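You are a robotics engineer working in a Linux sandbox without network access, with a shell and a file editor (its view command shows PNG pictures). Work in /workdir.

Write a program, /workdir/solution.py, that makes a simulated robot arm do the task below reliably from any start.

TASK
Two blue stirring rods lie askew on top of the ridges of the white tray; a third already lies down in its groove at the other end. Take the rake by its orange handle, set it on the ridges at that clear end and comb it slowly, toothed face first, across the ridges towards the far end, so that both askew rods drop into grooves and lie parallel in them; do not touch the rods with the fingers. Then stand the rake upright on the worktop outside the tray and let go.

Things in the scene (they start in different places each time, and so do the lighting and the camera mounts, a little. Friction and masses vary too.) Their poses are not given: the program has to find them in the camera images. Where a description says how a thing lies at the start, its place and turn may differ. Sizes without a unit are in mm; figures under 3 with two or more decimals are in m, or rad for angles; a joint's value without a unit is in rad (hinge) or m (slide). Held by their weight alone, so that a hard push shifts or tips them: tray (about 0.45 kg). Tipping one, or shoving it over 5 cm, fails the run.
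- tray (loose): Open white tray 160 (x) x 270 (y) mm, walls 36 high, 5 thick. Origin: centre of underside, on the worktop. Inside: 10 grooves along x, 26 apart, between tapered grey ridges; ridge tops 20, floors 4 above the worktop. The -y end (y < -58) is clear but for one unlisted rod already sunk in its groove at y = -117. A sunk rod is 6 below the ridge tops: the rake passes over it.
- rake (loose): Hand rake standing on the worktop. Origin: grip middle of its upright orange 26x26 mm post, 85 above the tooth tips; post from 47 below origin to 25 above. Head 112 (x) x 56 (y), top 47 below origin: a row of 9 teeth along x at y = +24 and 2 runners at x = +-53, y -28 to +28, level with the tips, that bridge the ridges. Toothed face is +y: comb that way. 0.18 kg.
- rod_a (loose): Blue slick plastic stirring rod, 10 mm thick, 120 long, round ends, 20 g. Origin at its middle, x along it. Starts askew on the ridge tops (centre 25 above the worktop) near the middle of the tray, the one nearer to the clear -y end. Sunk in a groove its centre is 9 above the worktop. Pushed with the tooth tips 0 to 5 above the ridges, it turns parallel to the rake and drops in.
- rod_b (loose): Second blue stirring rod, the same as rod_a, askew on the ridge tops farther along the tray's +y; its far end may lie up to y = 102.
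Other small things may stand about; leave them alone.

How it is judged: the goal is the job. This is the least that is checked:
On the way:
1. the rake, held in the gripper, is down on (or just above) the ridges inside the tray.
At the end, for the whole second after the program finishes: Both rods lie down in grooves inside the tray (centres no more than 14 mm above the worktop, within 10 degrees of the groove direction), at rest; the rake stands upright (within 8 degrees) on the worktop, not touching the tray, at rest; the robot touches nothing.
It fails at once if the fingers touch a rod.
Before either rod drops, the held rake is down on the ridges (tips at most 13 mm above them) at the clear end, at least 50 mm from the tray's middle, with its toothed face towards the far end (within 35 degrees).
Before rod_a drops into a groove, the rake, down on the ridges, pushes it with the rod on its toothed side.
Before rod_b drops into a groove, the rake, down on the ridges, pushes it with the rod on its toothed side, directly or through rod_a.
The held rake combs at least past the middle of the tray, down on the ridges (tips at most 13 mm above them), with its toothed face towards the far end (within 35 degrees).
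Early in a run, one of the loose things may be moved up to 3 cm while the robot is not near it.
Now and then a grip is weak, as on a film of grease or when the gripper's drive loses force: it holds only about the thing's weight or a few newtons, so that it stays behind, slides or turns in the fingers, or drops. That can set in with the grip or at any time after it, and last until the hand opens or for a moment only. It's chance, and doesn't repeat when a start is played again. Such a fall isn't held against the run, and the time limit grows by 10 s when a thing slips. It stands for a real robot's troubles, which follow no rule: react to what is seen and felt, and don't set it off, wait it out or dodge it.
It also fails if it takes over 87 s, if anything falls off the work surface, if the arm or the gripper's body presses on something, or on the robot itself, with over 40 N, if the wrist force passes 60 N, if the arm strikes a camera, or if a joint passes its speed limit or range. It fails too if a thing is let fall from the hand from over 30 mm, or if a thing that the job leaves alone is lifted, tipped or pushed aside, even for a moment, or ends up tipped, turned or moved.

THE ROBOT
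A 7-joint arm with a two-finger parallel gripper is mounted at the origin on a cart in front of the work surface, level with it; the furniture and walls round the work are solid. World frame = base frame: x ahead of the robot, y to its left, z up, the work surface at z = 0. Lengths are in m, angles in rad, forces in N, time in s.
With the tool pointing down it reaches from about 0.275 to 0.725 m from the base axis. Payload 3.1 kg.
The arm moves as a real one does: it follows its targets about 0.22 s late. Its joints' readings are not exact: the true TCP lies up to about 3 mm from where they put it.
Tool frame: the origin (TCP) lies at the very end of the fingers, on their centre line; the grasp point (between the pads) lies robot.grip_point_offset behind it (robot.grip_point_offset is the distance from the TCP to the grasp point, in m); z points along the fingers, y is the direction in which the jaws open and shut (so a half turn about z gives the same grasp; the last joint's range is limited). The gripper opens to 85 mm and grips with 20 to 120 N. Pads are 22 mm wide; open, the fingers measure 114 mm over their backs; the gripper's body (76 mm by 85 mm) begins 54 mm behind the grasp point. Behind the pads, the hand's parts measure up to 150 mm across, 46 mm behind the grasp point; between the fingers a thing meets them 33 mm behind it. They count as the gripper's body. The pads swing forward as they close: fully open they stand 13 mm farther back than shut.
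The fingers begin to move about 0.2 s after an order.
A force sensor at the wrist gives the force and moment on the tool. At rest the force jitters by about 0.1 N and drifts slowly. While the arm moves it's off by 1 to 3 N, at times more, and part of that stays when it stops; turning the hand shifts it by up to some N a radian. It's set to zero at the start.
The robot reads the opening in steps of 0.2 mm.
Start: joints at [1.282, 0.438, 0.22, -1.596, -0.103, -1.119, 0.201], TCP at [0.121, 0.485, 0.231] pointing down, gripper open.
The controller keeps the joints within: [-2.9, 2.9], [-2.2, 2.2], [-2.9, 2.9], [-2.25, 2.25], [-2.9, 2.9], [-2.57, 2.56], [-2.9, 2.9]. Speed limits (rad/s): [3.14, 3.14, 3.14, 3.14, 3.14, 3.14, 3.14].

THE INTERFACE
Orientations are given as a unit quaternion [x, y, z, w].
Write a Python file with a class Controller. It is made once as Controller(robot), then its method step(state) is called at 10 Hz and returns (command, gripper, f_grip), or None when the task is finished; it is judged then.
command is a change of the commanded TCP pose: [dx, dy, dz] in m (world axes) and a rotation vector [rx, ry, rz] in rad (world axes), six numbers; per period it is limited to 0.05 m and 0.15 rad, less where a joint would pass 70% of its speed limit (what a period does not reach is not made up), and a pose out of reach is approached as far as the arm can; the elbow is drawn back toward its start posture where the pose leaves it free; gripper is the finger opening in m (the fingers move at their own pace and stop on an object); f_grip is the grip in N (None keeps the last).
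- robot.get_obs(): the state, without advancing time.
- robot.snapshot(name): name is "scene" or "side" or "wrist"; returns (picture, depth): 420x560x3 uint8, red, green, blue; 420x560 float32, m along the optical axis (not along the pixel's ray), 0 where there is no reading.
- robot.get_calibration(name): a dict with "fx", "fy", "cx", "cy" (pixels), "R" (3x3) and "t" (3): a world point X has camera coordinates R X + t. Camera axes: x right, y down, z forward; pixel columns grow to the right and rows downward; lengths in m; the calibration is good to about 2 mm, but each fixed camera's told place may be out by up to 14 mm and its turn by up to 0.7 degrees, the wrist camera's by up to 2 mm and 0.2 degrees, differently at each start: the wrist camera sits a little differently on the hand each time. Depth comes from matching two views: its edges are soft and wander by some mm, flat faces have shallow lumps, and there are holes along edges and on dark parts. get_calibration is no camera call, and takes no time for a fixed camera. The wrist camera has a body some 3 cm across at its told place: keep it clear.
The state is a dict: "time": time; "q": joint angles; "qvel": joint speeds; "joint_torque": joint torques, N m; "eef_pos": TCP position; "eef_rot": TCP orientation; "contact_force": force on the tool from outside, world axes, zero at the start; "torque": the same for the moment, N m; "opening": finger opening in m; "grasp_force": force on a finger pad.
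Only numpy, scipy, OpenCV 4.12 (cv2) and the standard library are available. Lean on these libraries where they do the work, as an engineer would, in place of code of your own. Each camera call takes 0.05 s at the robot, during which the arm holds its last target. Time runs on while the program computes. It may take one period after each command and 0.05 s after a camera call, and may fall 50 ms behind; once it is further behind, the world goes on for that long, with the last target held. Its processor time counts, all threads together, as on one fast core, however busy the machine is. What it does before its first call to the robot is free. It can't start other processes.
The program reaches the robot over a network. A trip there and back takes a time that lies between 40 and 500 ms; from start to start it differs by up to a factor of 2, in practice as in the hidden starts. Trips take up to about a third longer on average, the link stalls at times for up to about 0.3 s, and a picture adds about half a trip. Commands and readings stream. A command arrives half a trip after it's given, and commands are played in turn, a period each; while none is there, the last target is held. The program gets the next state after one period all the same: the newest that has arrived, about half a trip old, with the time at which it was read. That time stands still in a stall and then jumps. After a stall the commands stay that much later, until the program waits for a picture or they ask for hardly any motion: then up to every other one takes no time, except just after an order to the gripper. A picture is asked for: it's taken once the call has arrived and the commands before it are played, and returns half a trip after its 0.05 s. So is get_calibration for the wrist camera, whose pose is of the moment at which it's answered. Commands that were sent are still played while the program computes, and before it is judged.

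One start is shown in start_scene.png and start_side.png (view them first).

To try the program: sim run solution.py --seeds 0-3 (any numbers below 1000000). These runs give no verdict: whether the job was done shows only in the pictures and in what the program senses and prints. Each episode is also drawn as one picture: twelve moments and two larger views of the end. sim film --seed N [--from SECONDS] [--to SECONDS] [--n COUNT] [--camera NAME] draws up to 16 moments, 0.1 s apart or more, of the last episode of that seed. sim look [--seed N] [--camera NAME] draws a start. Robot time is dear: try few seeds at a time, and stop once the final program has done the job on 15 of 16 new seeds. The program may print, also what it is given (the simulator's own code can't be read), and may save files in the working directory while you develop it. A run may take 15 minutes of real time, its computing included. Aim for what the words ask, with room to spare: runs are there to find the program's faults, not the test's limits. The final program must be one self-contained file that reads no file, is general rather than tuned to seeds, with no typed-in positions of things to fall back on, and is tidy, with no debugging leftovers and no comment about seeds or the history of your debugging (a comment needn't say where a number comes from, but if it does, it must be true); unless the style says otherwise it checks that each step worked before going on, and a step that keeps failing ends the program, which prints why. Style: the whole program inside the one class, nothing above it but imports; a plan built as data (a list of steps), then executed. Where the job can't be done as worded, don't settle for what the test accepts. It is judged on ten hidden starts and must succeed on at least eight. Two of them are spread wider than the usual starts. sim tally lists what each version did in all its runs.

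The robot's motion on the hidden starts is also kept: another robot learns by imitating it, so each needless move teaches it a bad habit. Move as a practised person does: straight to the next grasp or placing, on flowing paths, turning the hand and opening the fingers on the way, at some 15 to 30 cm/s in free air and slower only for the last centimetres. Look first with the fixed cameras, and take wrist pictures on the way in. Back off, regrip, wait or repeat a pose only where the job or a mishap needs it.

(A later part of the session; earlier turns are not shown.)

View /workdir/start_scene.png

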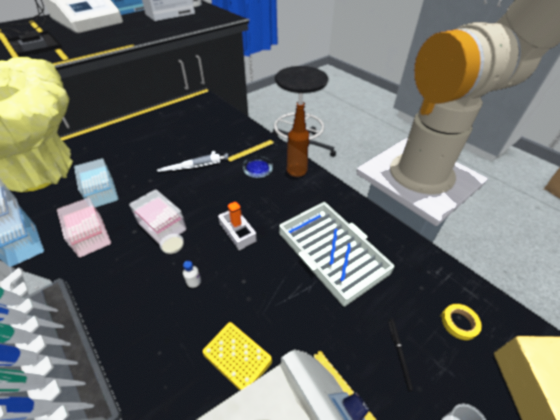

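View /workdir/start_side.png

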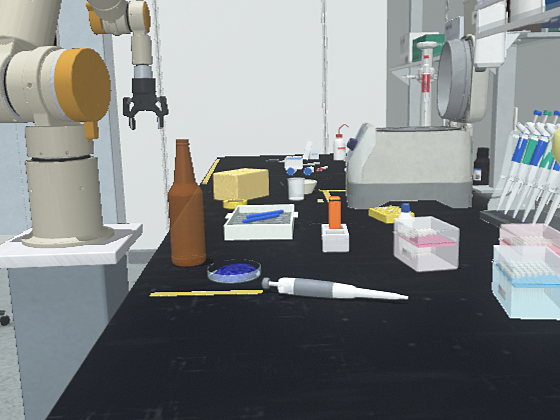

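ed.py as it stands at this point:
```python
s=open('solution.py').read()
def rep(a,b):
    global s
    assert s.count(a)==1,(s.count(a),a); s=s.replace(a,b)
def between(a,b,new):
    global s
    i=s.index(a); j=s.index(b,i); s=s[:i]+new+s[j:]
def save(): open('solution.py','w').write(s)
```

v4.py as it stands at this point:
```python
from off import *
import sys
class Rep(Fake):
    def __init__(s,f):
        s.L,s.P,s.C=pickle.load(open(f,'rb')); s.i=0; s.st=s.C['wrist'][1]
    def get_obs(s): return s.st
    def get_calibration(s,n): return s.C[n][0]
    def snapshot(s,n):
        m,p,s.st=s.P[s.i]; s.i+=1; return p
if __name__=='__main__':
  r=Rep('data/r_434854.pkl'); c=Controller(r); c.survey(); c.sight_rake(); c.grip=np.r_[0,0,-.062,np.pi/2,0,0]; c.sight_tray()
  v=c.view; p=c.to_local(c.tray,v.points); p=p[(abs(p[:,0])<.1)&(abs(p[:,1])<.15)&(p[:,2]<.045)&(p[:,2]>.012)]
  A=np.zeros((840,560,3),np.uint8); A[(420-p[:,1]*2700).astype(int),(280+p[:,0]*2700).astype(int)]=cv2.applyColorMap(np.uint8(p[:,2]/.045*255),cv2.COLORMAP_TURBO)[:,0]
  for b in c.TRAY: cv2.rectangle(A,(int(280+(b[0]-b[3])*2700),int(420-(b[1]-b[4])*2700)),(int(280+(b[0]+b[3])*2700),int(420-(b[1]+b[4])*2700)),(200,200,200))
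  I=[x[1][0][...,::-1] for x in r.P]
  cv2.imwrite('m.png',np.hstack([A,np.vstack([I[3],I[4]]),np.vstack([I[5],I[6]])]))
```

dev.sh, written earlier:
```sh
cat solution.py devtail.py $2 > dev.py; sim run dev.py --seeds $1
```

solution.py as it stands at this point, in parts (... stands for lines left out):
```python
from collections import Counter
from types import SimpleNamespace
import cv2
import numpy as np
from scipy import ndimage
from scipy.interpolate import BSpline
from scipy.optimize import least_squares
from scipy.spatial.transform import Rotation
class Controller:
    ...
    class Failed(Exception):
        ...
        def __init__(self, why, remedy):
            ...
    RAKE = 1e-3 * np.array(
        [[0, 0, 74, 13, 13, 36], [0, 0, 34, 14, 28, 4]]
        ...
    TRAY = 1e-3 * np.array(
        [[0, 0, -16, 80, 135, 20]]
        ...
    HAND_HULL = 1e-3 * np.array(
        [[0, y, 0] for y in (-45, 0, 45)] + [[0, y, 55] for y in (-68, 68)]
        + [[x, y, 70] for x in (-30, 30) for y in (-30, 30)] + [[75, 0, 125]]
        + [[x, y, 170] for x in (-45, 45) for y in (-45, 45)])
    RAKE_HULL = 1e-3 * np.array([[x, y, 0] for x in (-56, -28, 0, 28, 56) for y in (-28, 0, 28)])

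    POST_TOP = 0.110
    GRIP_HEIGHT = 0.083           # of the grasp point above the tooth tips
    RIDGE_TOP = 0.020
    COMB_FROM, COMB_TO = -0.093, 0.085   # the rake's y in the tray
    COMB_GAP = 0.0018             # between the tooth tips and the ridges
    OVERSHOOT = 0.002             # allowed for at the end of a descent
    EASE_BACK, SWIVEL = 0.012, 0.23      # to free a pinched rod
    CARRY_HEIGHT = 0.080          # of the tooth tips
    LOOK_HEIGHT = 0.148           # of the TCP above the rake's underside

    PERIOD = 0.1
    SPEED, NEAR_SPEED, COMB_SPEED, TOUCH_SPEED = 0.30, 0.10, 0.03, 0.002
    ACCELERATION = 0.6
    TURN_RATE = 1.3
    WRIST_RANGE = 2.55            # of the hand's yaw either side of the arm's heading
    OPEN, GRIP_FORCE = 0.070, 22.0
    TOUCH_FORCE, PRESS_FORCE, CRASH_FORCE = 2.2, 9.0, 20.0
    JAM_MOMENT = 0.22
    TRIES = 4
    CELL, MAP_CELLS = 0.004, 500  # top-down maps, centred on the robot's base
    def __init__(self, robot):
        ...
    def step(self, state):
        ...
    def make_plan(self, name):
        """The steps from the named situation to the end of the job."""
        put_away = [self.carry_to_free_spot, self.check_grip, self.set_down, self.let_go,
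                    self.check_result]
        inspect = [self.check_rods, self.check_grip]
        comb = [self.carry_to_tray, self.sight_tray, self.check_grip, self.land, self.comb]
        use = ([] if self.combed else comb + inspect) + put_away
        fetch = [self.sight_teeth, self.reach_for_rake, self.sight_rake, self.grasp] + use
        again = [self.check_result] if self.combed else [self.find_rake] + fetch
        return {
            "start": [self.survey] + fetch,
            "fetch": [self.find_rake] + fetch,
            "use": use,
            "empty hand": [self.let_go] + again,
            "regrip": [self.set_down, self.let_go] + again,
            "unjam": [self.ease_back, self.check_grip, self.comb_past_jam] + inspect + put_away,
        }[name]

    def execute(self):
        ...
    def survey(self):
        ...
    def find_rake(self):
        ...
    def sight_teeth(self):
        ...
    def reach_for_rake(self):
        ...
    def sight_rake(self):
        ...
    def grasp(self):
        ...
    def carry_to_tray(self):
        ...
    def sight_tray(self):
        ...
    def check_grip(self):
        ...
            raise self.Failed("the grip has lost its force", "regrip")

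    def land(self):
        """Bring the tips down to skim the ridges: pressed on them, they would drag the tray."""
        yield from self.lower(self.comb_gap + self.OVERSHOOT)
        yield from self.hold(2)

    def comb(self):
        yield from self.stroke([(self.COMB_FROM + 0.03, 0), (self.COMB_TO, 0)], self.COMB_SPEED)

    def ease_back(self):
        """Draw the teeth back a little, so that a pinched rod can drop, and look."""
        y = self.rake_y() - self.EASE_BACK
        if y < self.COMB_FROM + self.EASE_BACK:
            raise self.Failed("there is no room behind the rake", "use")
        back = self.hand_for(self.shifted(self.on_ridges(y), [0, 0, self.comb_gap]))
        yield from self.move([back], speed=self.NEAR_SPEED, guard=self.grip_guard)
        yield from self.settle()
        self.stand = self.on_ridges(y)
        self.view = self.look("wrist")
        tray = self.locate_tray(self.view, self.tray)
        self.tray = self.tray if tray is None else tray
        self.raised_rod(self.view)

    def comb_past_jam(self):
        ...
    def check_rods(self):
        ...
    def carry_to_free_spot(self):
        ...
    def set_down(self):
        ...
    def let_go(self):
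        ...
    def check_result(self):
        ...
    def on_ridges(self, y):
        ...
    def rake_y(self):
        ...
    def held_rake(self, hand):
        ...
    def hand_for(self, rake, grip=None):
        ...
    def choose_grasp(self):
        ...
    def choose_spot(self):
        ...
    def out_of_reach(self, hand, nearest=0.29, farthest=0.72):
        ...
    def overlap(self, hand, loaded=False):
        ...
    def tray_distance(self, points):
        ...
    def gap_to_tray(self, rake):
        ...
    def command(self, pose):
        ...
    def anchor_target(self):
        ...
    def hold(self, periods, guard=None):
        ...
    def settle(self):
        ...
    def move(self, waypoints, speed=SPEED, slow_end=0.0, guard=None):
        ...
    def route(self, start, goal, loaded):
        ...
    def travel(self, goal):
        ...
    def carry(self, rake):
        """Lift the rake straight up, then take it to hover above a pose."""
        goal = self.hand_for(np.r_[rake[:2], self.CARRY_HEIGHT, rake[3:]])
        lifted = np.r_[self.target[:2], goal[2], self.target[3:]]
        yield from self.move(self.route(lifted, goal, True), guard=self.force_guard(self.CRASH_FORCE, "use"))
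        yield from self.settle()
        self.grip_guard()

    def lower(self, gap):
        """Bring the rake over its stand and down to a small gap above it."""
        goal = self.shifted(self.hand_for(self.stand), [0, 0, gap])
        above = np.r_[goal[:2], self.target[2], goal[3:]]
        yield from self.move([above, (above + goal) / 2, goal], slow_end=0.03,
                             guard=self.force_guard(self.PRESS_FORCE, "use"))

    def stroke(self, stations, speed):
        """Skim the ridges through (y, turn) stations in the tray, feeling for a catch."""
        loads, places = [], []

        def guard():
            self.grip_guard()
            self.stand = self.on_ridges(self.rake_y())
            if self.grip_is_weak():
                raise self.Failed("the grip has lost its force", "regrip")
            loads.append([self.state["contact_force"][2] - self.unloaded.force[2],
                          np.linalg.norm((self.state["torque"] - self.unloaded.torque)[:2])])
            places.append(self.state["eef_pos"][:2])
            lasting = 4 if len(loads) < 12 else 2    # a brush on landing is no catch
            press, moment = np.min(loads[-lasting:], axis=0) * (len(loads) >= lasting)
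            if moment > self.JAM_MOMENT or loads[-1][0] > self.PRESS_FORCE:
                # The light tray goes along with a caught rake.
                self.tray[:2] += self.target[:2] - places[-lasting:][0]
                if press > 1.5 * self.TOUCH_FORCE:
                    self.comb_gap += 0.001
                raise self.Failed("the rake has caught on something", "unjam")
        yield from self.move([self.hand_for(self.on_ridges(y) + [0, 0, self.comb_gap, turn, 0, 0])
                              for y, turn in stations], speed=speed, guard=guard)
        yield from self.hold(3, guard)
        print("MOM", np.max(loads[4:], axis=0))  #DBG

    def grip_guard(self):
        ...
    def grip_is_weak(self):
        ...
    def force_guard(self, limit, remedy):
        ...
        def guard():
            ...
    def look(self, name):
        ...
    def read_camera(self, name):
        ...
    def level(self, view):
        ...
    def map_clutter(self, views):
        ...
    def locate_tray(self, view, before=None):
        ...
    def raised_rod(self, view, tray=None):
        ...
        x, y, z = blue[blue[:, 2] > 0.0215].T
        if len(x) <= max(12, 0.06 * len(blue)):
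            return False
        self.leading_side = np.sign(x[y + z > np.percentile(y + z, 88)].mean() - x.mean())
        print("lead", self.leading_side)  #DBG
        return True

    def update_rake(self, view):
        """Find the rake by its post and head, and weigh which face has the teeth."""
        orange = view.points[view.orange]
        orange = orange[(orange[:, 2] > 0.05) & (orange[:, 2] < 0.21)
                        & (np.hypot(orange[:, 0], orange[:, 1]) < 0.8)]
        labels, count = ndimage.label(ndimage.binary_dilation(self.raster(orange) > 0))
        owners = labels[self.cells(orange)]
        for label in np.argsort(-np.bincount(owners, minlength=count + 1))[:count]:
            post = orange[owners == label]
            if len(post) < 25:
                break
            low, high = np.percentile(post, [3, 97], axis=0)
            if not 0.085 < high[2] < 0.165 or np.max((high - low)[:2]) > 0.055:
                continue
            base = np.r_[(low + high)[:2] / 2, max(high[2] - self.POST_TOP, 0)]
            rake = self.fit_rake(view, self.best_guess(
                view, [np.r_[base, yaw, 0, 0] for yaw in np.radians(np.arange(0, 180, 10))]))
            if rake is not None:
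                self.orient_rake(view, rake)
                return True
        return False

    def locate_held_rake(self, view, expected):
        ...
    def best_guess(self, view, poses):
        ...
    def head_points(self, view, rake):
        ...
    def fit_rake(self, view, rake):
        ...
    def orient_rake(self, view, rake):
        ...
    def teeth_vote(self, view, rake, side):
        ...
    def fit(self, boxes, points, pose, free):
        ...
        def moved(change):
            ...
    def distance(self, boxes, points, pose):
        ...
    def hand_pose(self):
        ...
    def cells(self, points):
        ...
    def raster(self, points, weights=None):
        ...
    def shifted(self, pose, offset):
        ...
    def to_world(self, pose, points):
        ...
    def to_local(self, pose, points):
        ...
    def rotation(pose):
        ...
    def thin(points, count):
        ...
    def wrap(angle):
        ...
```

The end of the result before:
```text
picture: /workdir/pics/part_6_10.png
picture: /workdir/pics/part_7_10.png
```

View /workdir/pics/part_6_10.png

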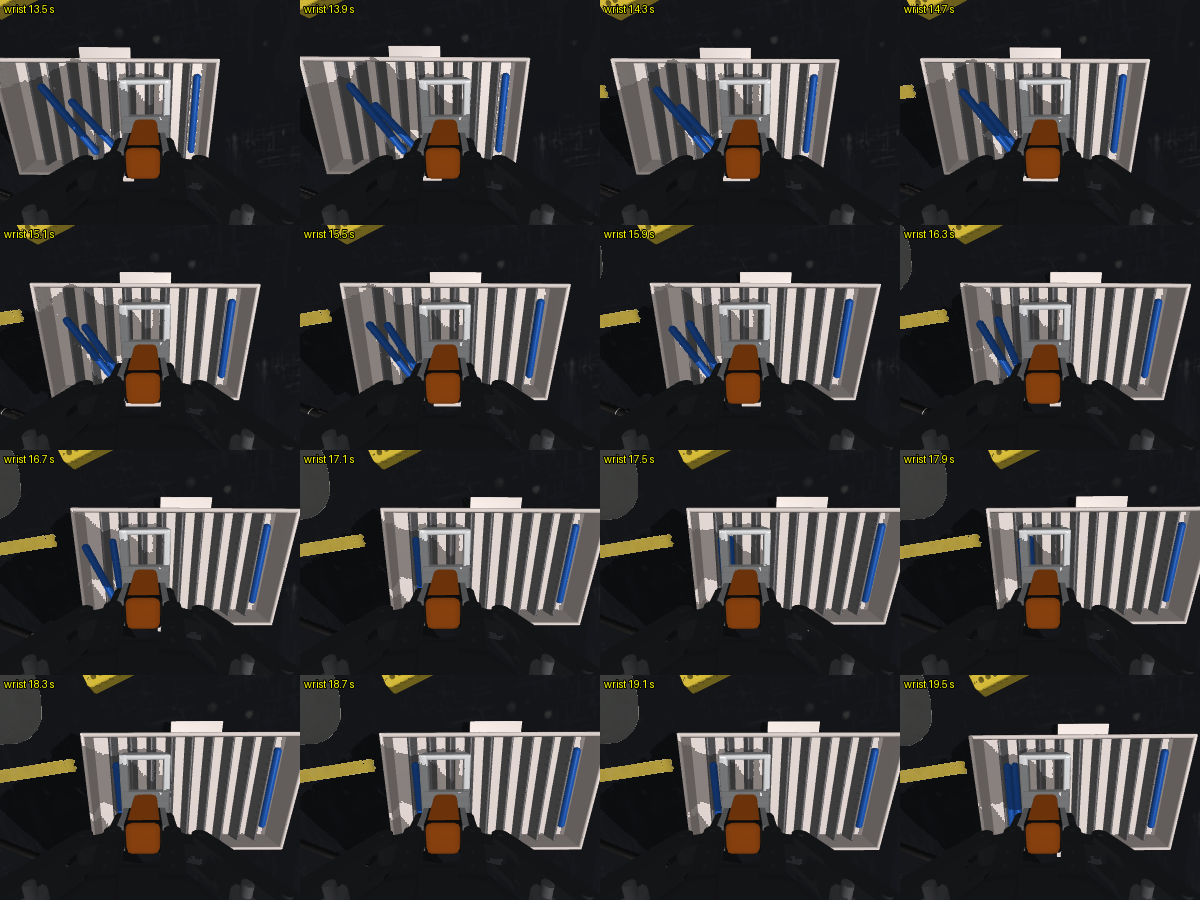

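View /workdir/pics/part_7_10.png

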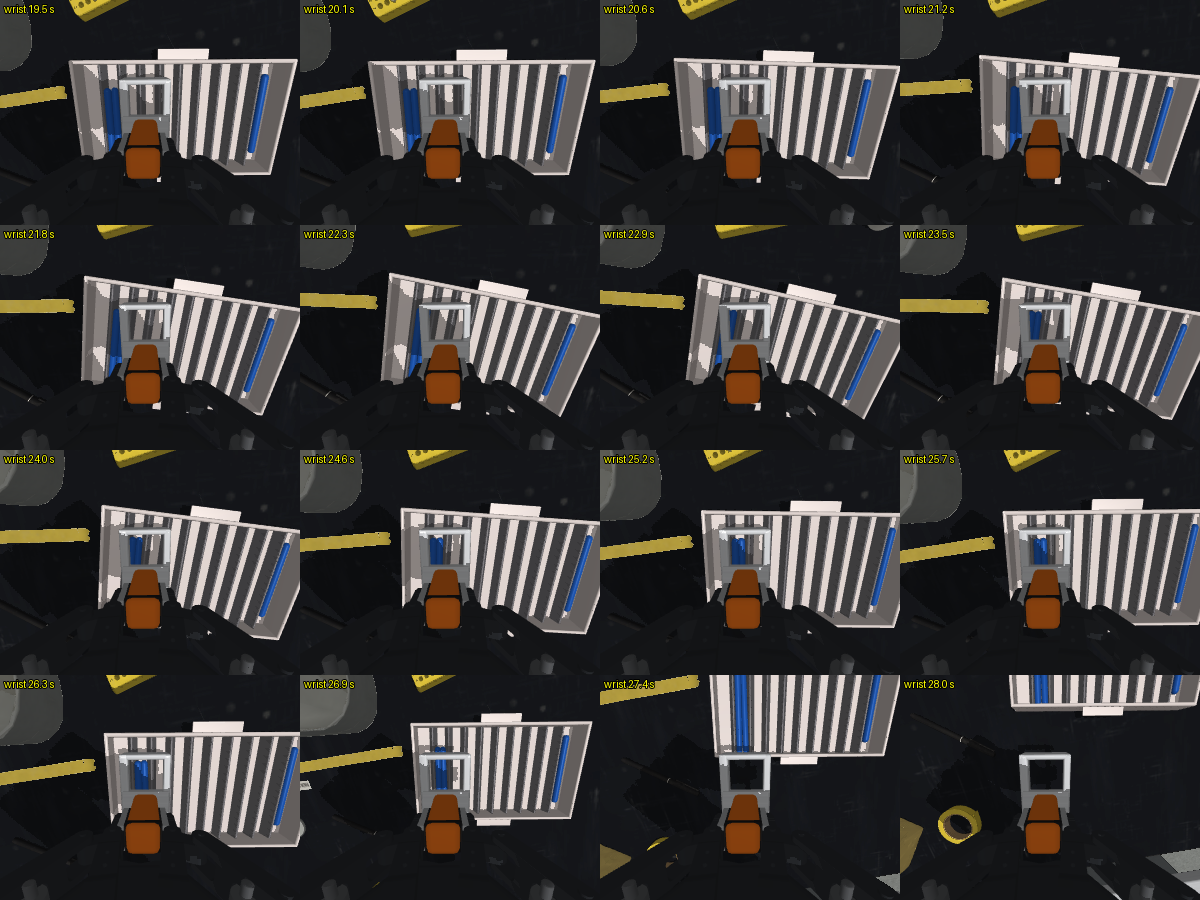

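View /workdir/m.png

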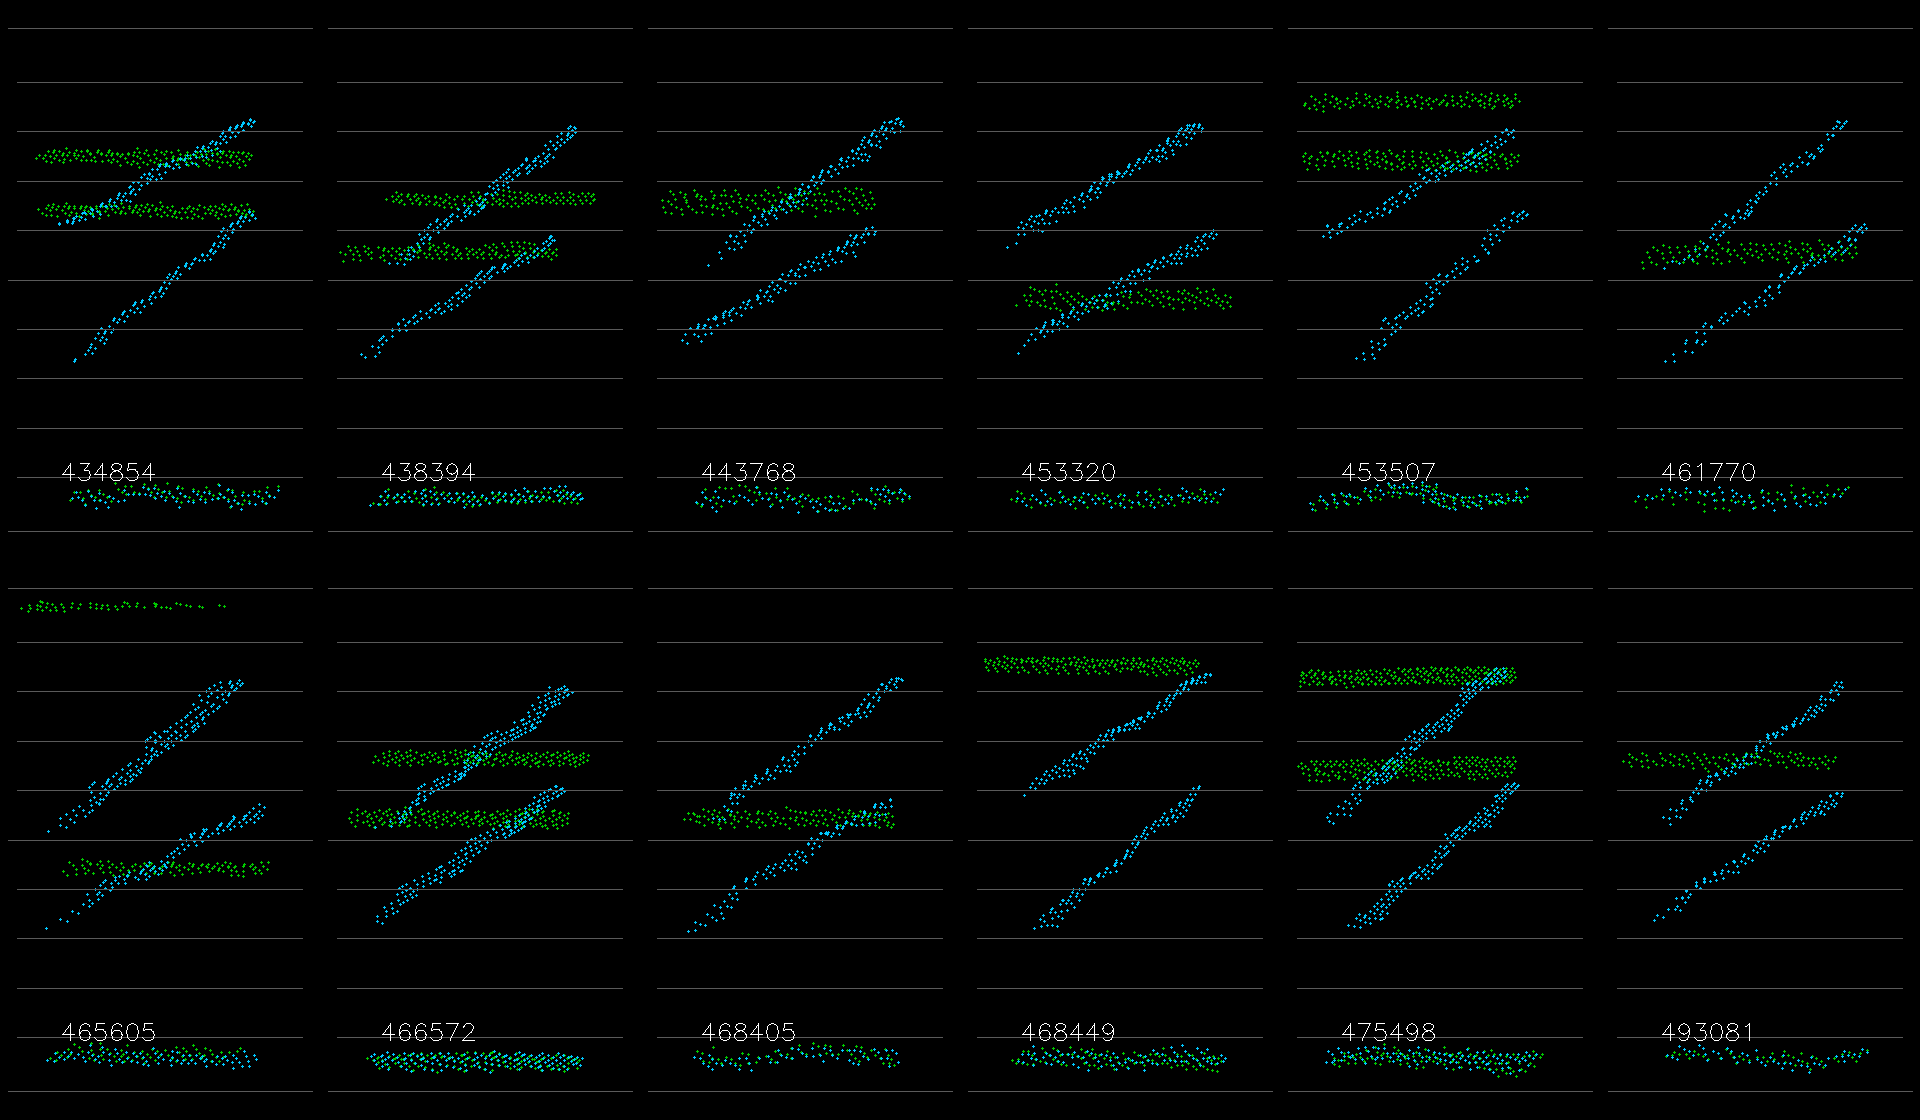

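```bash
cd /workdir; python3 - <<'E'
from ed import *
rep("comb = [self.carry_to_tray, self.sight_tray, self.check_grip, self.land, self.comb]","comb = [self.carry_to_tray, self.sight_tray, self.check_grip, self.land,\n                self.comb_past_middle, self.comb_to_end]")
rep("COMB_FROM, COMB_TO = -0.093, 0.085 ","COMB_FROM, COMB_MIDDLE, COMB_TO = -0.093, 0.017, 0.085 ")
rep("    CARRY_HEIGHT",'''    # Stations (y, turn) that take two rods along askew until the front one is at the far wall.
    SLANTED_STROKE = [(0.020, 0.45), (0.040, 0.45), (0.057, 0.45), (0.064, 0.36), (0.050, 0), (0.060, 0)]
    CARRY_HEIGHT''')
between("    def comb(self)","    def ease_back",'''    def comb_past_middle(self):
        yield from self.stroke([(self.COMB_FROM + 0.03, 0), (self.COMB_MIDDLE, 0)])

    def comb_to_end(self):
        """By now the first rod has mostly dropped. If not, the two must not share a groove."""
        stations = []
        if self.two_rods_ahead(self.look("scene")):
            stations = [(y, turn * self.leading_side) for y, turn in self.SLANTED_STROKE]
        yield from self.stroke(stations + [(self.COMB_TO, 0)])

''')
rep("def stroke(self, stations, speed):","def stroke(self, stations, speed=COMB_SPEED):")
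rep('''        yield from self.hold(3, guard)
''','''        if stations[-1][0] == self.COMB_TO:
            yield from self.hold(3, guard)
''')
rep("self.shifted(self.on_ridges(y), [0, 0, self.comb_gap]))","self.shifted(self.on_ridges(y), [0, 0, self.comb_gap + self.OVERSHOOT]))")
rep('''    def update_rake''','''    def two_rods_ahead(self, view):
        """Whether the blue in front of the teeth is too broad to be a single rod."""
        tray = self.locate_tray(view, self.tray)
        if tray is None:
            return False
        x, y, z = self.to_local(tray, view.points[view.blue]).T
        ahead = (np.abs(x) < 0.08) & (y < 0.135) & (z < 0.04) & (y > np.where(z > 0.02, 0.02, 0.054))
        x, y = x[ahead], y[ahead]
        print("AHEAD", len(x), np.std(y - np.polyval(np.polyfit(x, y, 1), x)) if len(x) > 40 else 0)  #DBG
        return len(x) > 40 and np.std(y - np.polyval(np.polyfit(x, y, 1), x)) > 0.0043

    def update_rake''')
save()
E
cat > fin.py <<'E'
from v4 import *
import glob,io,contextlib
fs=['data/r_%s.pkl'%a for a in sys.argv[1:]]
A=np.zeros(((len(fs)+5)//6*560,min(6,len(fs))*320,3),np.uint8)
for k,f in enumerate(fs):
  with contextlib.redirect_stdout(io.StringIO()):
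    r=Rep(f); c=Controller(r); c.survey()
  S=[i for i,p in enumerate(r.P) if p[0]=='scene']
  for i,col in ((S[-1],(0,200,0)),(0,(255,200,0)),(S[1],(0,0,255))):
    with contextlib.redirect_stdout(io.StringIO()):
      r.i=i; v=c.look('scene'); t=c.locate_tray(v,c.tray)
    if t is None: continue
    p=c.to_local(t,v.points[v.blue]); p=p[(abs(p)<[.08,.135,.05]).all(1)]
    ox,oy=160+320*(k%6),280+560*(k//6)
    for q in p: cv2.circle(A,(int(ox+q[0]*1900),int(oy-q[1]*1900)),1,col,-1)
  for b in c.TRAY[1:]: cv2.rectangle(A,(int(ox+(b[0]-b[3])*1900),int(oy-b[1]*1900)),(int(ox+(b[0]+b[3])*1900),int(oy-b[1]*1900)),(90,90,90))
  cv2.putText(A,f[7:13],(ox-100,oy+170),0,.8,(255,255,255))
cv2.imwrite('m.png',A)
E
cat > short.py <<'E'
Controller.TRIES=3
E
sh dev.sh 10,9,0 short.py | grep -vE "  side|dir |  end|rake (wrist|s)|post|>|grip"; python3 fin.py 468449 453507 434854
```

View /workdir/m.png

```text
seed 10: ran (34.38 s, 0.82 s of it while the program computed)
  peaks (forces smoothed over 0.04 s; joint_speed as a share of its limit): {'wrist_N': 9.43, 'joint_speed': 0.45}
  printed:
    tray scene [0.622  0.0466 0.     2.932  0.     0.    ] 2784.99951171875 0.78
    rods scene 337 [0.0112 0.0251 0.0279 0.0292 0.0302]
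    lead 1.0
    GRASP z 0.0644139319911095 err -0.001967569384461038 tgt-hand [ 0.0008 -0.0001  0.0045  0.0017 -0.0006 -0.0021]
    tray wrist [ 0.6261  0.0461 -0.002   6.085   0.      0.    ] 2117.0 0.78
    MOM [0.5972 0.0845]
    tray scene [0.6242 0.048  0.     6.0885 0.     0.    ] 1921.0 0.74
    AHEAD 292 0.009407655939347922
    MOM [7.3556 0.2676]
    rods wrist 2330 [0.0108 0.0128 0.0136 0.014  0.0147]
    TOUCH 0.0646 predicted 0.0644
    tray scene [0.6233 0.0464 0.     6.0678 0.     0.    ] 2861.0 0.87
    rods scene 248 [0.0083 0.0124 0.0139 0.0148 0.0163]
    /workdir/data/r_468449.pkl
seed 9: ran (40.32 s, 0.86 s of it while the program computed)
  peaks (forces smoothed over 0.04 s; joint_speed as a share of its limit): {'wrist_N': 19.78, 'joint_speed': 0.41}
  printed:
    tray scene [0.5491 0.0043 0.     0.1811 0.     0.    ] 2702.0 0.76
    rods scene 288 [0.009  0.0229 0.0271 0.028  0.0291]
    lead 1.0
    GRASP z 0.0640632564361515 err -0.0006097128136118089 tgt-hand [-0.0008 -0.0005  0.0048 -0.0017  0.0003  0.0006]
    tray wrist [ 0.5592  0.0082 -0.0006  0.1711  0.      0.    ] 2269.0 0.7
    MOM [1.3176 0.137 ]
    tray scene [0.5499 0.004  0.     0.1832 0.     0.    ] 2240.0 0.76
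    AHEAD 268 0.0058077506518258715
    24.9 s, comb_to_end: the rake has caught on something
    tray wrist [ 0.5597  0.0029 -0.0006  0.1592  0.      0.    ] 2150.0 0.87
    rods wrist 2819 [0.0115 0.0133 0.014  0.0144 0.0149]
    MOM [1.0677 0.0716]
    rods wrist 2610 [0.0115 0.0132 0.0139 0.0143 0.0148]
    TOUCH 0.0669 predicted 0.0661
    tray scene [0.5492 0.0039 0.     0.1553 0.     0.    ] 2817.0 0.84
    rods scene 268 [0.0094 0.0134 0.0154 0.0172 0.0197]
    /workdir/data/r_453507.pkl
seed 0: ran (36.04 s, 0.77 s of it while the program computed)
  peaks (forces smoothed over 0.04 s; joint_speed as a share of its limit): {'wrist_N': 14.48, 'joint_speed': 0.47}
  printed:
    tray scene [0.5827 0.0244 0.     2.8443 0.     0.    ] 2779.999755859375 0.77
    rods scene 322 [0.011  0.0261 0.0286 0.0295 0.0303]
    lead 1.0
    GRASP z 0.06421160071861234 err 0.0006357370572932523 tgt-hand [-0.001  -0.0004  0.0047 -0.     -0.0008  0.0001]
    tray wrist [0.5857 0.0365 0.0006 6.0101 0.     0.    ] 1983.0 0.75
    MOM [1.2327 0.0634]
    tray scene [0.5823 0.0244 0.     5.983  0.     0.    ] 2025.0 0.78
    AHEAD 147 0.00454361869200096
    MOM [6.6469 0.2629]
    rods wrist 3149 [0.0098 0.0122 0.013  0.0135 0.0141]
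    TOUCH 0.0644 predicted 0.0642
    tray scene [0.5823 0.0245 0.     5.98   0.     0.    ] 2844.0 0.85
    rods scene 197 [0.01   0.0127 0.0146 0.0157 0.0164]
    /workdir/data/r_434854.pkl
seed 0 drawn, picture: /workdir/pics/film_29_0.png
seed 9 drawn, picture: /workdir/pics/film_29_9.png
seed 10 drawn, picture: /workdir/pics/film_29_10.png
3 run
```

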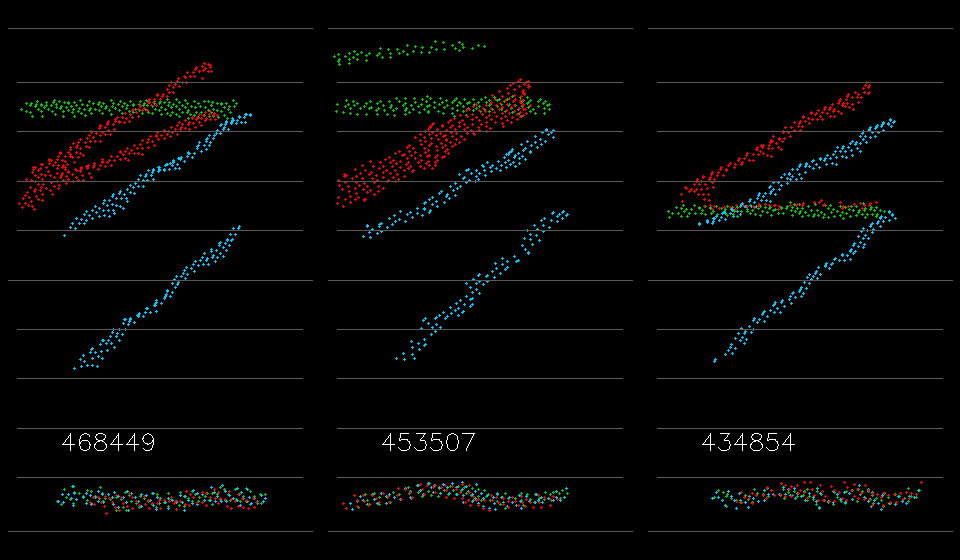

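```bash
cd /workdir; awk '$1>15&&$1<27.5' data/live_453507.txt | awk 'NR%2==0||$1>24'; echo; awk '$1>15.5&&$1<27' data/live_468449.txt| awk 'NR%2==0'; python3 - <<'E'
from v4 import *
r=Rep('data/r_453507.pkl'); c=Controller(r); c.survey(); c.sight_rake(); c.grip=np.r_[0,0,-.0641,0,0,0]
for i in range(3,len(r.P)-2):
  if r.P[i][0]=='wrist':
    r.i=i; c.view=c.look('wrist'); c.grip=np.r_[0,0,-.0641,0,0,0]; c.check_grip()
E
```

```text
15.18 comb_past_midd [556.32  24.39  87.91] [559.24   7.05  87.97] [ 0.5 -0.6 -1.7] 25.7 27.5 [-0.04 -0.03  0.02]
15.39 comb_to_end    [555.94  26.53  87.91] [558.15  13.33  87.94] [-0.5 -0.7 -2.3] 25.7 27.5 [-0.03 -0.03  0.02]
16.08 comb_to_end    [555.91  26.61  87.91] [555.98  25.63  87.91] [-0.2 -0.4 -2.1] 25.7 27.5 [-0.06 -0.06  0.  ]
16.28 comb_to_end    [555.86  26.74  87.91] [555.94  26.    87.9 ] [-0.  -0.7 -2. ] 25.7 27.5 [-0.06 -0.05  0.02]
16.48 comb_to_end    [555.79  26.93  87.91] [555.83  27.6   87.9 ] [-0.2 -0.4 -1.9] 25.7 27.5 [-0.04 -0.05  0.03]
16.66 comb_to_end    [555.71  27.14  87.91] [555.76  28.92  87.9 ] [ 0.1 -0.4 -2. ] 25.7 27.5 [ 0.   -0.02  0.01]
16.88 comb_to_end    [555.63  27.37  87.91] [555.72  26.95  87.9 ] [-0.2 -0.7 -2.3] 25.7 27.5 [-0.03 -0.02  0.02]
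17.08 comb_to_end    [555.55  27.63  87.91] [555.73  26.52  87.91] [-0.1 -0.5 -2. ] 25.7 27.5 [-0.03 -0.01 -0.  ]
17.27 comb_to_end    [555.46  27.91  87.91] [555.68  26.6   87.91] [-0.5 -0.3 -2. ] 25.7 27.5 [-0.01  0.01  0.02]
17.48 comb_to_end    [555.37  28.23  87.91] [555.6   26.82  87.91] [-0.2 -0.4 -1.8] 25.7 27.5 [-0.03  0.   -0.01]
17.68 comb_to_end    [555.27  28.59  87.91] [555.51  27.1   87.91] [-0.  -0.5 -1.8] 25.7 27.5 [-0.02 -0.01  0.01]
17.88 comb_to_end    [555.16  28.99  87.91] [555.42  27.39  87.91] [-0.2 -0.3 -1.8] 25.7 27.5 [-0.01 -0.   -0.01]
18.07 comb_to_end    [555.04  29.45  87.91] [555.33  27.71  87.91] [-0.  -0.7 -1.9] 25.7 27.5 [-0.01 -0.01 -0.01]
18.27 comb_to_end    [554.91  29.98  87.91] [555.23  28.06  87.91] [-0.  -0.6 -1.7] 25.7 27.5 [-0.01 -0.01  0.01]
18.46 comb_to_end    [554.77  30.59  87.91] [555.13  28.45  87.91] [-0.1 -0.7 -2.2] 25.7 27.5 [-0.03 -0.02  0.  ]
18.68 comb_to_end    [554.6   31.31  87.91] [554.99  28.98  87.91] [-0.1 -0.7 -2.4] 25.7 27.5 [-0.01  0.    0.01]
18.88 comb_to_end    [554.41  32.19  87.91] [554.86  29.52  87.91] [ 0.  -0.2 -1.9] 25.7 27.5 [-0.02 -0.    0.  ]
19.07 comb_to_end    [554.18  33.34  87.91] [554.72  30.13  87.91] [ 0.2 -0.8 -2.1] 25.7 27.5 [-0.02 -0.01  0.01]
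19.28 comb_to_end    [553.85  35.    87.91] [554.54  30.92  87.91] [ 0.  -0.5 -1.8] 25.7 27.5 [-0.02 -0.01  0.02]
19.48 comb_to_end    [553.12  39.05  87.91] [554.35  31.81  87.91] [ 0.2 -0.4 -1.8] 25.7 27.5 [-0.02 -0.01  0.01]
19.68 comb_to_end    [552.1   44.96  87.91] [554.11  32.88  87.91] [ 0.  -0.2 -1.9] 25.7 27.5 [-0.01 -0.01 -0.01]
19.88 comb_to_end    [551.07  50.87  87.91] [553.78  33.84  87.91] [-0.2 -0.7 -2.1] 25.7 27.5 [-0.   -0.02  0.01]
20.07 comb_to_end    [550.05  56.78  87.91] [553.24  37.24  87.89] [ 0.2 -0.5 -2.2] 25.7 27.5 [-0.03 -0.02 -0.  ]
20.26 comb_to_end    [549.04  62.69  87.91] [552.78  45.51  87.91] [ 0.1 -0.3 -2.5] 25.7 27.5 [ 0.02 -0.   -0.  ]
20.48 comb_to_end    [548.22  67.6   87.91] [551.22  51.22  87.96] [ 0.5 -1.  -2.3] 25.7 27.5 [-0.06 -0.04  0.03]
20.67 comb_to_end    [547.9   69.69  87.91] [550.06  56.91  87.97] [ 0.5 -0.8 -1.5] 25.7 27.5 [-0.06 -0.05  0.02]
20.86 comb_to_end    [547.84  70.24  87.91] [548.51  62.39  88.01] [ 0.1 -0.3 -1.8] 25.7 27.5 [-0.04 -0.05  0.01]
21.07 comb_to_end    [547.89  70.2   87.91] [546.49  66.66  88.15] [-0.2 -0.6 -2.3] 25.7 27.5 [-0.04  0.01  0.02]
21.27 comb_to_end    [547.99  69.85  87.91] [548.33  68.82  89.78] [-0.4 -0.4 -2.4] 25.7 27.5 [-0.04 -0.02 -0.  ]
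21.47 comb_to_end    [548.12  69.3   87.91] [548.1   69.42  88.72] [-0.5 -0.2 -1.9] 25.7 27.5 [-0.05 -0.03  0.01]
21.67 comb_to_end    [548.28  68.62  87.91] [548.05  69.64  88.06] [-0.2 -0.4 -1.9] 25.7 27.5 [-0.05 -0.02  0.01]
21.87 comb_to_end    [548.45  67.84  87.91] [548.26  69.45  87.94] [-0.3 -0.3 -2. ] 25.7 27.5 [-0.02 -0.01  0.01]
22.05 comb_to_end    [548.64  66.97  87.91] [548.5   69.05  87.9 ] [-0.3 -0.4 -1.7] 25.7 27.5 [-0.05 -0.02  0.01]
22.27 comb_to_end    [548.84  66.03  87.91] [548.81  68.41  87.89] [-0.5 -0.3 -2.1] 25.7 27.5 [-0.04 -0.02  0.02]
22.48 comb_to_end    [549.05  65.07  87.91] [549.14  67.67  87.89] [ 0.1 -0.3 -2. ] 25.7 27.5 [-0.05 -0.02  0.  ]
22.68 comb_to_end    [549.24  64.17  87.91] [548.81  66.59  87.89] [-0.2 -0.6 -2.3] 25.7 27.5 [-0.04 -0.02  0.02]
22.88 comb_to_end    [549.42  63.34  87.91] [548.88  65.63  87.89] [ 0.2 -0.2 -1.9] 25.7 27.5 [-0.02 -0.01  0.02]
23.07 comb_to_end    [549.59  62.63  87.91] [549.03  64.68  87.89] [-0.3 -0.5 -1.9] 25.7 27.6 [-0.   -0.02  0.01]
23.28 comb_to_end    [549.72  62.09  87.91] [549.21  63.73  87.89] [-0.2 -0.2 -1.8] 25.7 27.6 [-0.01 -0.01  0.  ]
23.48 comb_to_end    [549.8   61.87  87.91] [549.37  62.93  87.89] [-0.3 -0.  -2. ] 25.7 27.6 [-0.03 -0.01  0.  ]
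23.68 comb_to_end    [549.7   62.69  87.91] [549.54  62.2   87.89] [ 0.1  0.  -2. ] 25.7 27.6 [-0.03 -0.02  0.01]
23.88 comb_to_end    [548.72  68.37  87.91] [549.67  61.64  87.89] [-0.3 -0.5 -2.1] 25.7 27.6 [-0.01 -0.   -0.  ]
24.07 comb_to_end    [547.7   74.28  87.91] [549.75  61.4   87.9 ] [-0.2 -0.4 -2. ] 25.7 27.6 [-0.01  0.    0.  ]
24.18 comb_to_end    [547.19  77.24  87.91] [549.73  61.59  87.9 ] [-0.3 -0.5 -2.5] 25.7 27.6 [-0.03 -0.01  0.01]
24.26 comb_to_end    [546.68  80.19  87.91] [549.63  62.14  87.9 ] [-0.  -0.6 -2.2] 25.7 27.7 [-0.03 -0.02  0.01]
24.38 comb_to_end    [546.17  83.15  87.91] [549.36  64.5   87.91] [-0.  -0.6 -2.1] 25.7 27.7 [-0.02 -0.01  0.01]
24.45 comb_to_end    [545.66  86.1   87.91] [549.14  66.25  87.9 ] [ 0.1 -0.4 -2.1] 25.7 27.7 [-0.03  0.    0.01]
24.58 comb_to_end    [545.15  89.06  87.91] [548.74  69.45  87.9 ] [ 0.  -0.4 -2.4] 25.7 27.7 [-0.02 -0.01  0.03]
24.66 comb_to_end    [544.63  92.01  87.91] [548.52  71.45  87.88] [-0.2 -1.  -1.9] 25.7 27.7 [-0.04  0.   -0.  ]
24.78 comb_to_end    [544.38  93.5   87.91] [547.13  75.89  87.12] [-0.2 -0.8 -0. ] 25.7 28.0 [-0.19 -0.16 -0.03]
24.88 ease_back      [544.9   90.88  88.35] [546.41  78.13  86.95] [-0.1 -2.3  3.2] 25.7 28.5 [-0.55 -0.44 -0.1 ]
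24.98 ease_back      [546.19  84.34  89.47] [545.82  80.53  86.85] [ 0.6 -3.3  4.9] 25.7 28.6 [-0.85 -0.64 -0.15]
25.08 ease_back      [546.71  81.72  89.91] [544.92  83.92  87.09] [ 0.  -2.3  3.4] 25.7 28.4 [-0.5  -0.4  -0.11]
25.18 ease_back      [546.71  81.72  89.91] [544.26  87.96  87.11] [-0.2 -1.4  1.6] 25.7 28.2 [-0.3  -0.24 -0.06]
25.28 ease_back      [546.71  81.72  89.91] [543.87  90.96  87.19] [-0.1 -0.8 -0.4] 25.7 28.0 [-0.12 -0.13 -0.03]
25.38 ease_back      [546.71  81.72  89.91] [543.77  92.12  87.35] [-0.5  0.  -1.9] 25.7 27.7 [0.02 0.01 0.01]
25.47 comb_past_jam  [546.72  81.66  89.87] [544.15  92.11  87.83] [-0.3 -0.5 -2. ] 25.7 27.7 [-0.02  0.    0.  ]
26.17 comb_past_jam  [546.73  81.55  89.81] [547.14  81.46  90.03] [-0.2 -0.3 -2.3] 25.7 27.7 [-0.01 -0.01  0.01]
26.26 comb_past_jam  [546.75  81.41  89.72] [547.1   81.38  90.03] [-0.1 -0.1 -2.1] 25.7 27.7 [-0.02 -0.01 -0.01]
26.36 comb_past_jam  [546.78  81.28  89.64] [546.73  81.25  89.9 ] [-0.2 -0.2 -2.1] 25.7 27.7 [-0.01 -0.    0.01]
26.46 comb_past_jam  [546.8   81.14  89.56] [546.61  81.18  89.83] [-0.1 -0.2 -2.1] 25.7 27.7 [-0.01 -0.01  0.01]
26.57 comb_past_jam  [546.82  81.    89.48] [546.43  81.11  89.81] [-0.  -0.2 -2. ] 25.7 27.7 [-0.01 -0.01  0.01]
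26.66 comb_past_jam  [546.84  80.87  89.39] [546.01  81.07  89.73] [-0.2 -0.1 -1.9] 25.7 27.7 [-0.01 -0.    0.01]
26.77 comb_past_jam  [546.86  80.73  89.31] [545.76  80.93  89.65] [-0.6 -0.  -2.2] 25.7 27.7 [-0.01 -0.01  0.02]
26.82 comb_past_jam  [546.88  80.59  89.23] [545.67  80.82  89.61] [-0.3 -0.4 -2.2] 25.7 27.7 [-0.02 -0.    0.01]
26.97 comb_past_jam  [546.9   80.46  89.15] [545.46  80.52  89.48] [ 0.  -0.3 -1.9] 25.7 27.7 [-0.02 -0.01  0.01]
27.03 comb_past_jam  [546.92  80.32  89.06] [545.38  80.38  89.43] [-0.5 -0.3 -1.8] 25.7 27.7 [-0.02 -0.02 -0.  ]
27.17 comb_past_jam  [546.94  80.18  88.98] [545.85  80.39  89.32] [-0.1 -0.4 -2.1] 25.7 27.7 [-0.02 -0.03  0.02]
27.25 comb_past_jam  [546.96  80.05  88.9 ] [546.01  80.35  89.26] [-0.6 -0.1 -2. ] 25.7 27.7 [-0.02 -0.02  0.02]
27.32 comb_past_jam  [546.98  79.91  88.82] [546.12  80.29  89.19] [-0.6 -0.3 -1.8] 25.7 27.7 [-0.02 -0.01  0.01]
27.46 comb_past_jam  [547.    79.77  88.73] [546.28  80.16  89.08] [ 0.  -0.3 -1.7] 25.7 27.7 [-0.01  0.   -0.01]

16.23 comb_to_end    [629.62  62.21  86.21] [628.51  61.59  85.64] [ 0.3 -0.  -1.7] 25.7 25.6 [-0.04  0.01  0.02]
16.43 comb_to_end    [629.64  62.3   86.21] [628.6   61.78  85.67] [ 0.2 -0.1 -1.8] 25.7 25.6 [-0.02 -0.02 -0.  ]
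16.63 comb_to_end    [629.7   62.5   86.21] [629.13  63.28  85.63] [ 0.3 -0.2 -1.8] 25.7 25.6 [-0.04 -0.    0.01]
16.82 comb_to_end    [629.76  62.72  86.21] [629.78  64.9   85.62] [ 0.1 -0.2 -1.5] 25.7 25.6 [-0.04  0.    0.  ]
17.03 comb_to_end    [629.82  62.97  86.21] [628.67  64.04  84.36] [0.3 0.7 0.5] 25.7 25.8 [ 0.13 -0.15  0.03]
17.23 comb_to_end    [629.89  63.24  86.21] [628.53  62.6   84.34] [0.6 0.  0.7] 25.7 26.0 [-0.06 -0.26 -0.03]
17.43 comb_to_end    [629.97  63.53  86.21] [628.22  62.74  84.72] [ 0.5 -0.5 -1.7] 25.7 25.7 [ 0. -0.  0.]
17.63 comb_to_end    [630.05  63.86  86.21] [628.76  62.98  85.39] [ 0.   0.  -2.2] 25.7 25.6 [-0.01 -0.01  0.01]
17.82 comb_to_end    [630.14  64.22  86.21] [628.97  63.26  85.57] [ 0.2  0.3 -2. ] 25.7 25.6 [-0.01 -0.    0.01]
18.03 comb_to_end    [630.23  64.63  86.21] [628.89  63.48  85.62] [ 0.3 -0.2 -2.3] 25.7 25.6 [-0.02  0.    0.  ]
18.22 comb_to_end    [630.34  65.08  86.21] [629.07  63.83  85.65] [ 0.5 -0.2 -2.2] 25.7 25.6 [-0.02 -0.   -0.01]
18.43 comb_to_end    [630.46  65.59  86.21] [629.28  64.27  85.65] [ 0.1  0.1 -1.7] 25.7 25.6 [-0.02  0.01  0.01]
18.62 comb_to_end    [630.59  66.18  86.21] [629.18  64.59  85.65] [-0.1 -0.1 -2.4] 25.7 25.6 [-0.01 -0.02 -0.02]
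18.83 comb_to_end    [630.74  66.87  86.21] [629.46  65.17  85.66] [ 0.2 -0.1 -2.4] 25.7 25.6 [-0.02 -0.01 -0.  ]
19.03 comb_to_end    [630.92  67.68  86.21] [629.41  65.65  85.65] [ 0.   0.1 -2.1] 25.7 25.6 [-0.04  0.01  0.01]
19.23 comb_to_end    [631.14  68.7   86.21] [629.75  66.36  85.65] [ 0.4 -0.2 -1.9] 25.7 25.6 [-0.01 -0.01 -0.01]
19.40 comb_to_end    [631.43  70.06  86.21] [629.71  66.89  85.65] [ 0.2 -0.2 -1.8] 25.7 25.6 [-0.03 -0.02 -0.01]
19.61 comb_to_end    [631.91  72.39  86.21] [630.    67.85  85.66] [-0.2 -0.3 -1.9] 25.7 25.6 [0.   0.   0.01]
19.81 comb_to_end    [633.04  77.99  86.21] [630.17  68.92  85.71] [-0.2 -0.1 -1.5] 25.7 25.6 [-0.01 -0.01  0.01]
20.03 comb_to_end    [634.22  83.87  86.21] [630.22  70.12  85.77] [-0.  -0.4 -1.9] 25.7 25.6 [-0.01  0.   -0.01]
20.23 comb_to_end    [635.4   89.75  86.21] [630.19  70.88  86.14] [-0.3 -0.6 -2.4] 25.7 25.6 [-0.05  0.04 -0.01]
20.43 comb_to_end    [636.58  95.63  86.21] [633.54  78.29  88.22] [-0.1  0.1 -1.7] 25.7 25.6 [-0.02 -0.01 -0.01]
20.63 comb_to_end    [637.75 101.46  86.21] [633.66  86.07  85.99] [ 0.1 -0.4 -2.2] 25.7 25.6 [-0.03 -0.   -0.  ]
20.82 comb_to_end    [638.38 104.7   86.21] [634.75  91.72  85.74] [ 0.1 -0.4 -2.1] 25.7 25.6 [-0.02 -0.03  0.01]
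21.02 comb_to_end    [638.6  105.84  86.21] [636.15  98.13  85.66] [ 0.3 -0.5 -1.5] 25.7 25.6 [-0.04 -0.01  0.02]
21.23 comb_to_end    [638.62 106.    86.21] [637.55 103.25  85.73] [ 0.2 -0.4 -2. ] 25.7 25.6 [-0.02 -0.01  0.  ]
21.43 comb_to_end    [638.55 105.76  86.21] [637.71 104.85  85.69] [ 0.3 -0.1 -2.3] 25.7 25.6 [-0.02 -0.    0.  ]
21.63 comb_to_end    [638.44 105.28  86.21] [637.69 105.61  85.66] [-0.1 -0.2 -2. ] 25.7 25.6 [-0.03  0.01  0.01]
21.83 comb_to_end    [638.3  104.64  86.21] [637.62 105.69  85.65] [ 0.1 -0.4 -2.2] 25.7 25.6 [-0.03 -0.01  0.  ]
22.03 comb_to_end    [638.13 103.88  86.21] [637.41 105.36  85.65] [ 0.2 -0.3 -2.2] 25.7 25.6 [-0.03 -0.02  0.01]
22.23 comb_to_end    [637.94 103.03  86.21] [637.13 104.79  85.65] [ 0.3  0.  -2.1] 25.7 25.6 [-0.03 -0.    0.01]
22.42 comb_to_end    [637.74 102.11  86.21] [636.77 104.07  85.65] [ 0.4  0.  -1.9] 25.7 25.6 [-0.03  0.02  0.01]
22.63 comb_to_end    [637.53 101.13  86.21] [636.3  103.09  85.65] [ 0.  -0.3 -2.1] 25.7 25.3 [-0.02 -0.   -0.01]
22.83 comb_to_end    [637.32 100.17  86.21] [636.38 102.33  85.64] [ 0.3  0.2 -2.1] 25.7 25.3 [ 0.   -0.03  0.  ]
23.02 comb_to_end    [637.13  99.29  86.21] [636.45 101.55  85.65] [ 0.1  0.1 -1.9] 25.7 25.3 [-0.03 -0.01 -0.  ]
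23.23 comb_to_end    [636.95  98.5   86.21] [636.37 100.6   85.65] [ 0.1  0.  -1.9] 25.7 25.3 [-0.02 -0.02  0.01]
23.43 comb_to_end    [636.81  97.84  86.21] [636.22  99.7   85.65] [-0.1 -0.1 -2. ] 25.7 25.3 [-0.02 -0.02  0.  ]
23.63 comb_to_end    [636.7   97.41  86.21] [636.06  98.86  85.65] [ 0.2  0.1 -1.6] 25.7 25.3 [-0.02 -0.   -0.  ]
23.83 comb_to_end    [636.7   97.47  86.21] [635.91  98.13  85.65] [ 0.1  0.4 -2.5] 25.7 25.3 [-0.02  0.01  0.  ]
24.03 comb_to_end    [637.37 100.84  86.21] [635.78  97.56  85.65] [ 0.4  0.2 -1.7] 25.7 25.3 [-0.03 -0.01 -0.01]
24.23 comb_to_end    [638.55 106.72  86.21] [635.72  97.32  85.65] [ 0.2  0.3 -1.9] 25.7 25.3 [-0.03  0.01  0.01]
24.43 comb_to_end    [639.73 112.6   86.21] [636.4   98.54  85.67] [ 0.   0.2 -1.8] 25.7 25.5 [-0.03  0.01 -0.  ]
24.63 comb_to_end    [640.91 118.48  86.21] [637.8  102.66  85.64] [ 0.6 -0.1 -1.8] 25.7 25.5 [-0.04 -0.01 -0.01]
24.83 comb_to_end    [642.09 124.36  86.21] [638.24 109.27  85.53] [ 0.4 -0.4 -1.6] 25.7 25.5 [ 0.    0.   -0.01]
25.02 comb_to_end    [642.98 128.78  86.21] [639.26 114.64  85.59] [ 0.3 -0.1 -2. ] 25.7 25.5 [-0.02 -0.01  0.02]
25.21 comb_to_end    [642.98 128.78  86.21] [640.28 120.    85.6 ] [-0.6 -0.2 -2.1] 25.7 25.5 [ 0.01 -0.02 -0.  ]
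25.42 carry_to_free_ [642.97 128.79  89.01] [641.43 125.96  85.59] [ 0.1 -0.1 -1.9] 25.7 25.5 [ 0.02 -0.01  0.01]
26.04 carry_to_free_ [641.85 128.94 110.57] [642.02 129.29  85.62] [ 0.2  0.1 -1.8] 25.7 25.5 [ 0.   -0.   -0.01]
26.25 carry_to_free_ [632.03 130.32 140.47] [641.09 129.44  85.58] [ 0.3 -0.4 -2.1] 25.7 25.5 [-0.01 -0.01  0.01]
26.45 carry_to_free_ [609.38 133.49 144.41] [639.52 130.36  94.74] [-0.6  0.3 -2.6] 25.7 25.5 [ 0.04 -0.02 -0.02]
26.64 carry_to_free_ [566.18 139.54 144.41] [640.72 128.88 122.73] [ 1.1  0.3 -1.3] 25.7 25.5 [-0.02 -0.03  0.01]
26.85 carry_to_free_ [510.05 147.39 144.41] [629.12 130.13 140.73] [ 0.  -0.  -2.3] 25.7 25.5 [0.05 0.   0.  ]
tray scene [0.5491 0.0043 0.     0.1811 0.     0.    ] 2702.0 0.76
  end 266
dir -0.23958333333333334 0.02017503768552548
rake side [ 0.5328 -0.2248 -0.0049  2.0007  0.      0.    ] 285 400 [0.117 0.059 0.026]
  post 0.89
   side 1 78 77 0
   side -1 0 0 0
rake scene [ 0.531  -0.2309 -0.0028  2.0532  0.      0.    ] 285 325 [0.113 0.059 0.029]
  post 0.99
   side 1 63 58 2
   side -1 132 0 105
rods scene 288 [0.009  0.0229 0.0271 0.028  0.0291]
lead 1.0
rake wrist [ 0.5632 -0.2235 -0.0006  2.0559 -0.0002  0.0118] 398 400 [0.114 0.054 0.019]
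  post 1.0
   side 1 0 0 0
   side -1 0 0 0
rake wrist [ 0.5657 -0.0864  0.0765  0.1775 -0.0005  0.0179] 399 400 [0.062 0.054 0.011]
  post 1.0
grip [-0.0001 -0.0015 -0.0667] slide 0.002 swing 0.9
rake wrist [ 0.5475  0.0804  0.0232  0.1662 -0.0035  0.0115] 399 400 [0.063 0.055 0.008]
  post 1.0
grip [-0.0003 -0.0016 -0.0667] slide 0.002 swing 1.0
rake wrist [ 0.5457  0.087   0.0211  0.1375 -0.0018  0.0136] 400 400 [0.064 0.054 0.01 ]
  post 1.0
grip [-0.0004 -0.001  -0.0666] slide 0.0019 swing 1.1
rake wrist [ 0.4187  0.1977  0.0795  0.1571 -0.0021  0.0135] 399 400 [0.065 0.053 0.01 ]
  post 1.0
grip [-0.0004 -0.0022 -0.0666] slide 0.0019 swing 1.1
```

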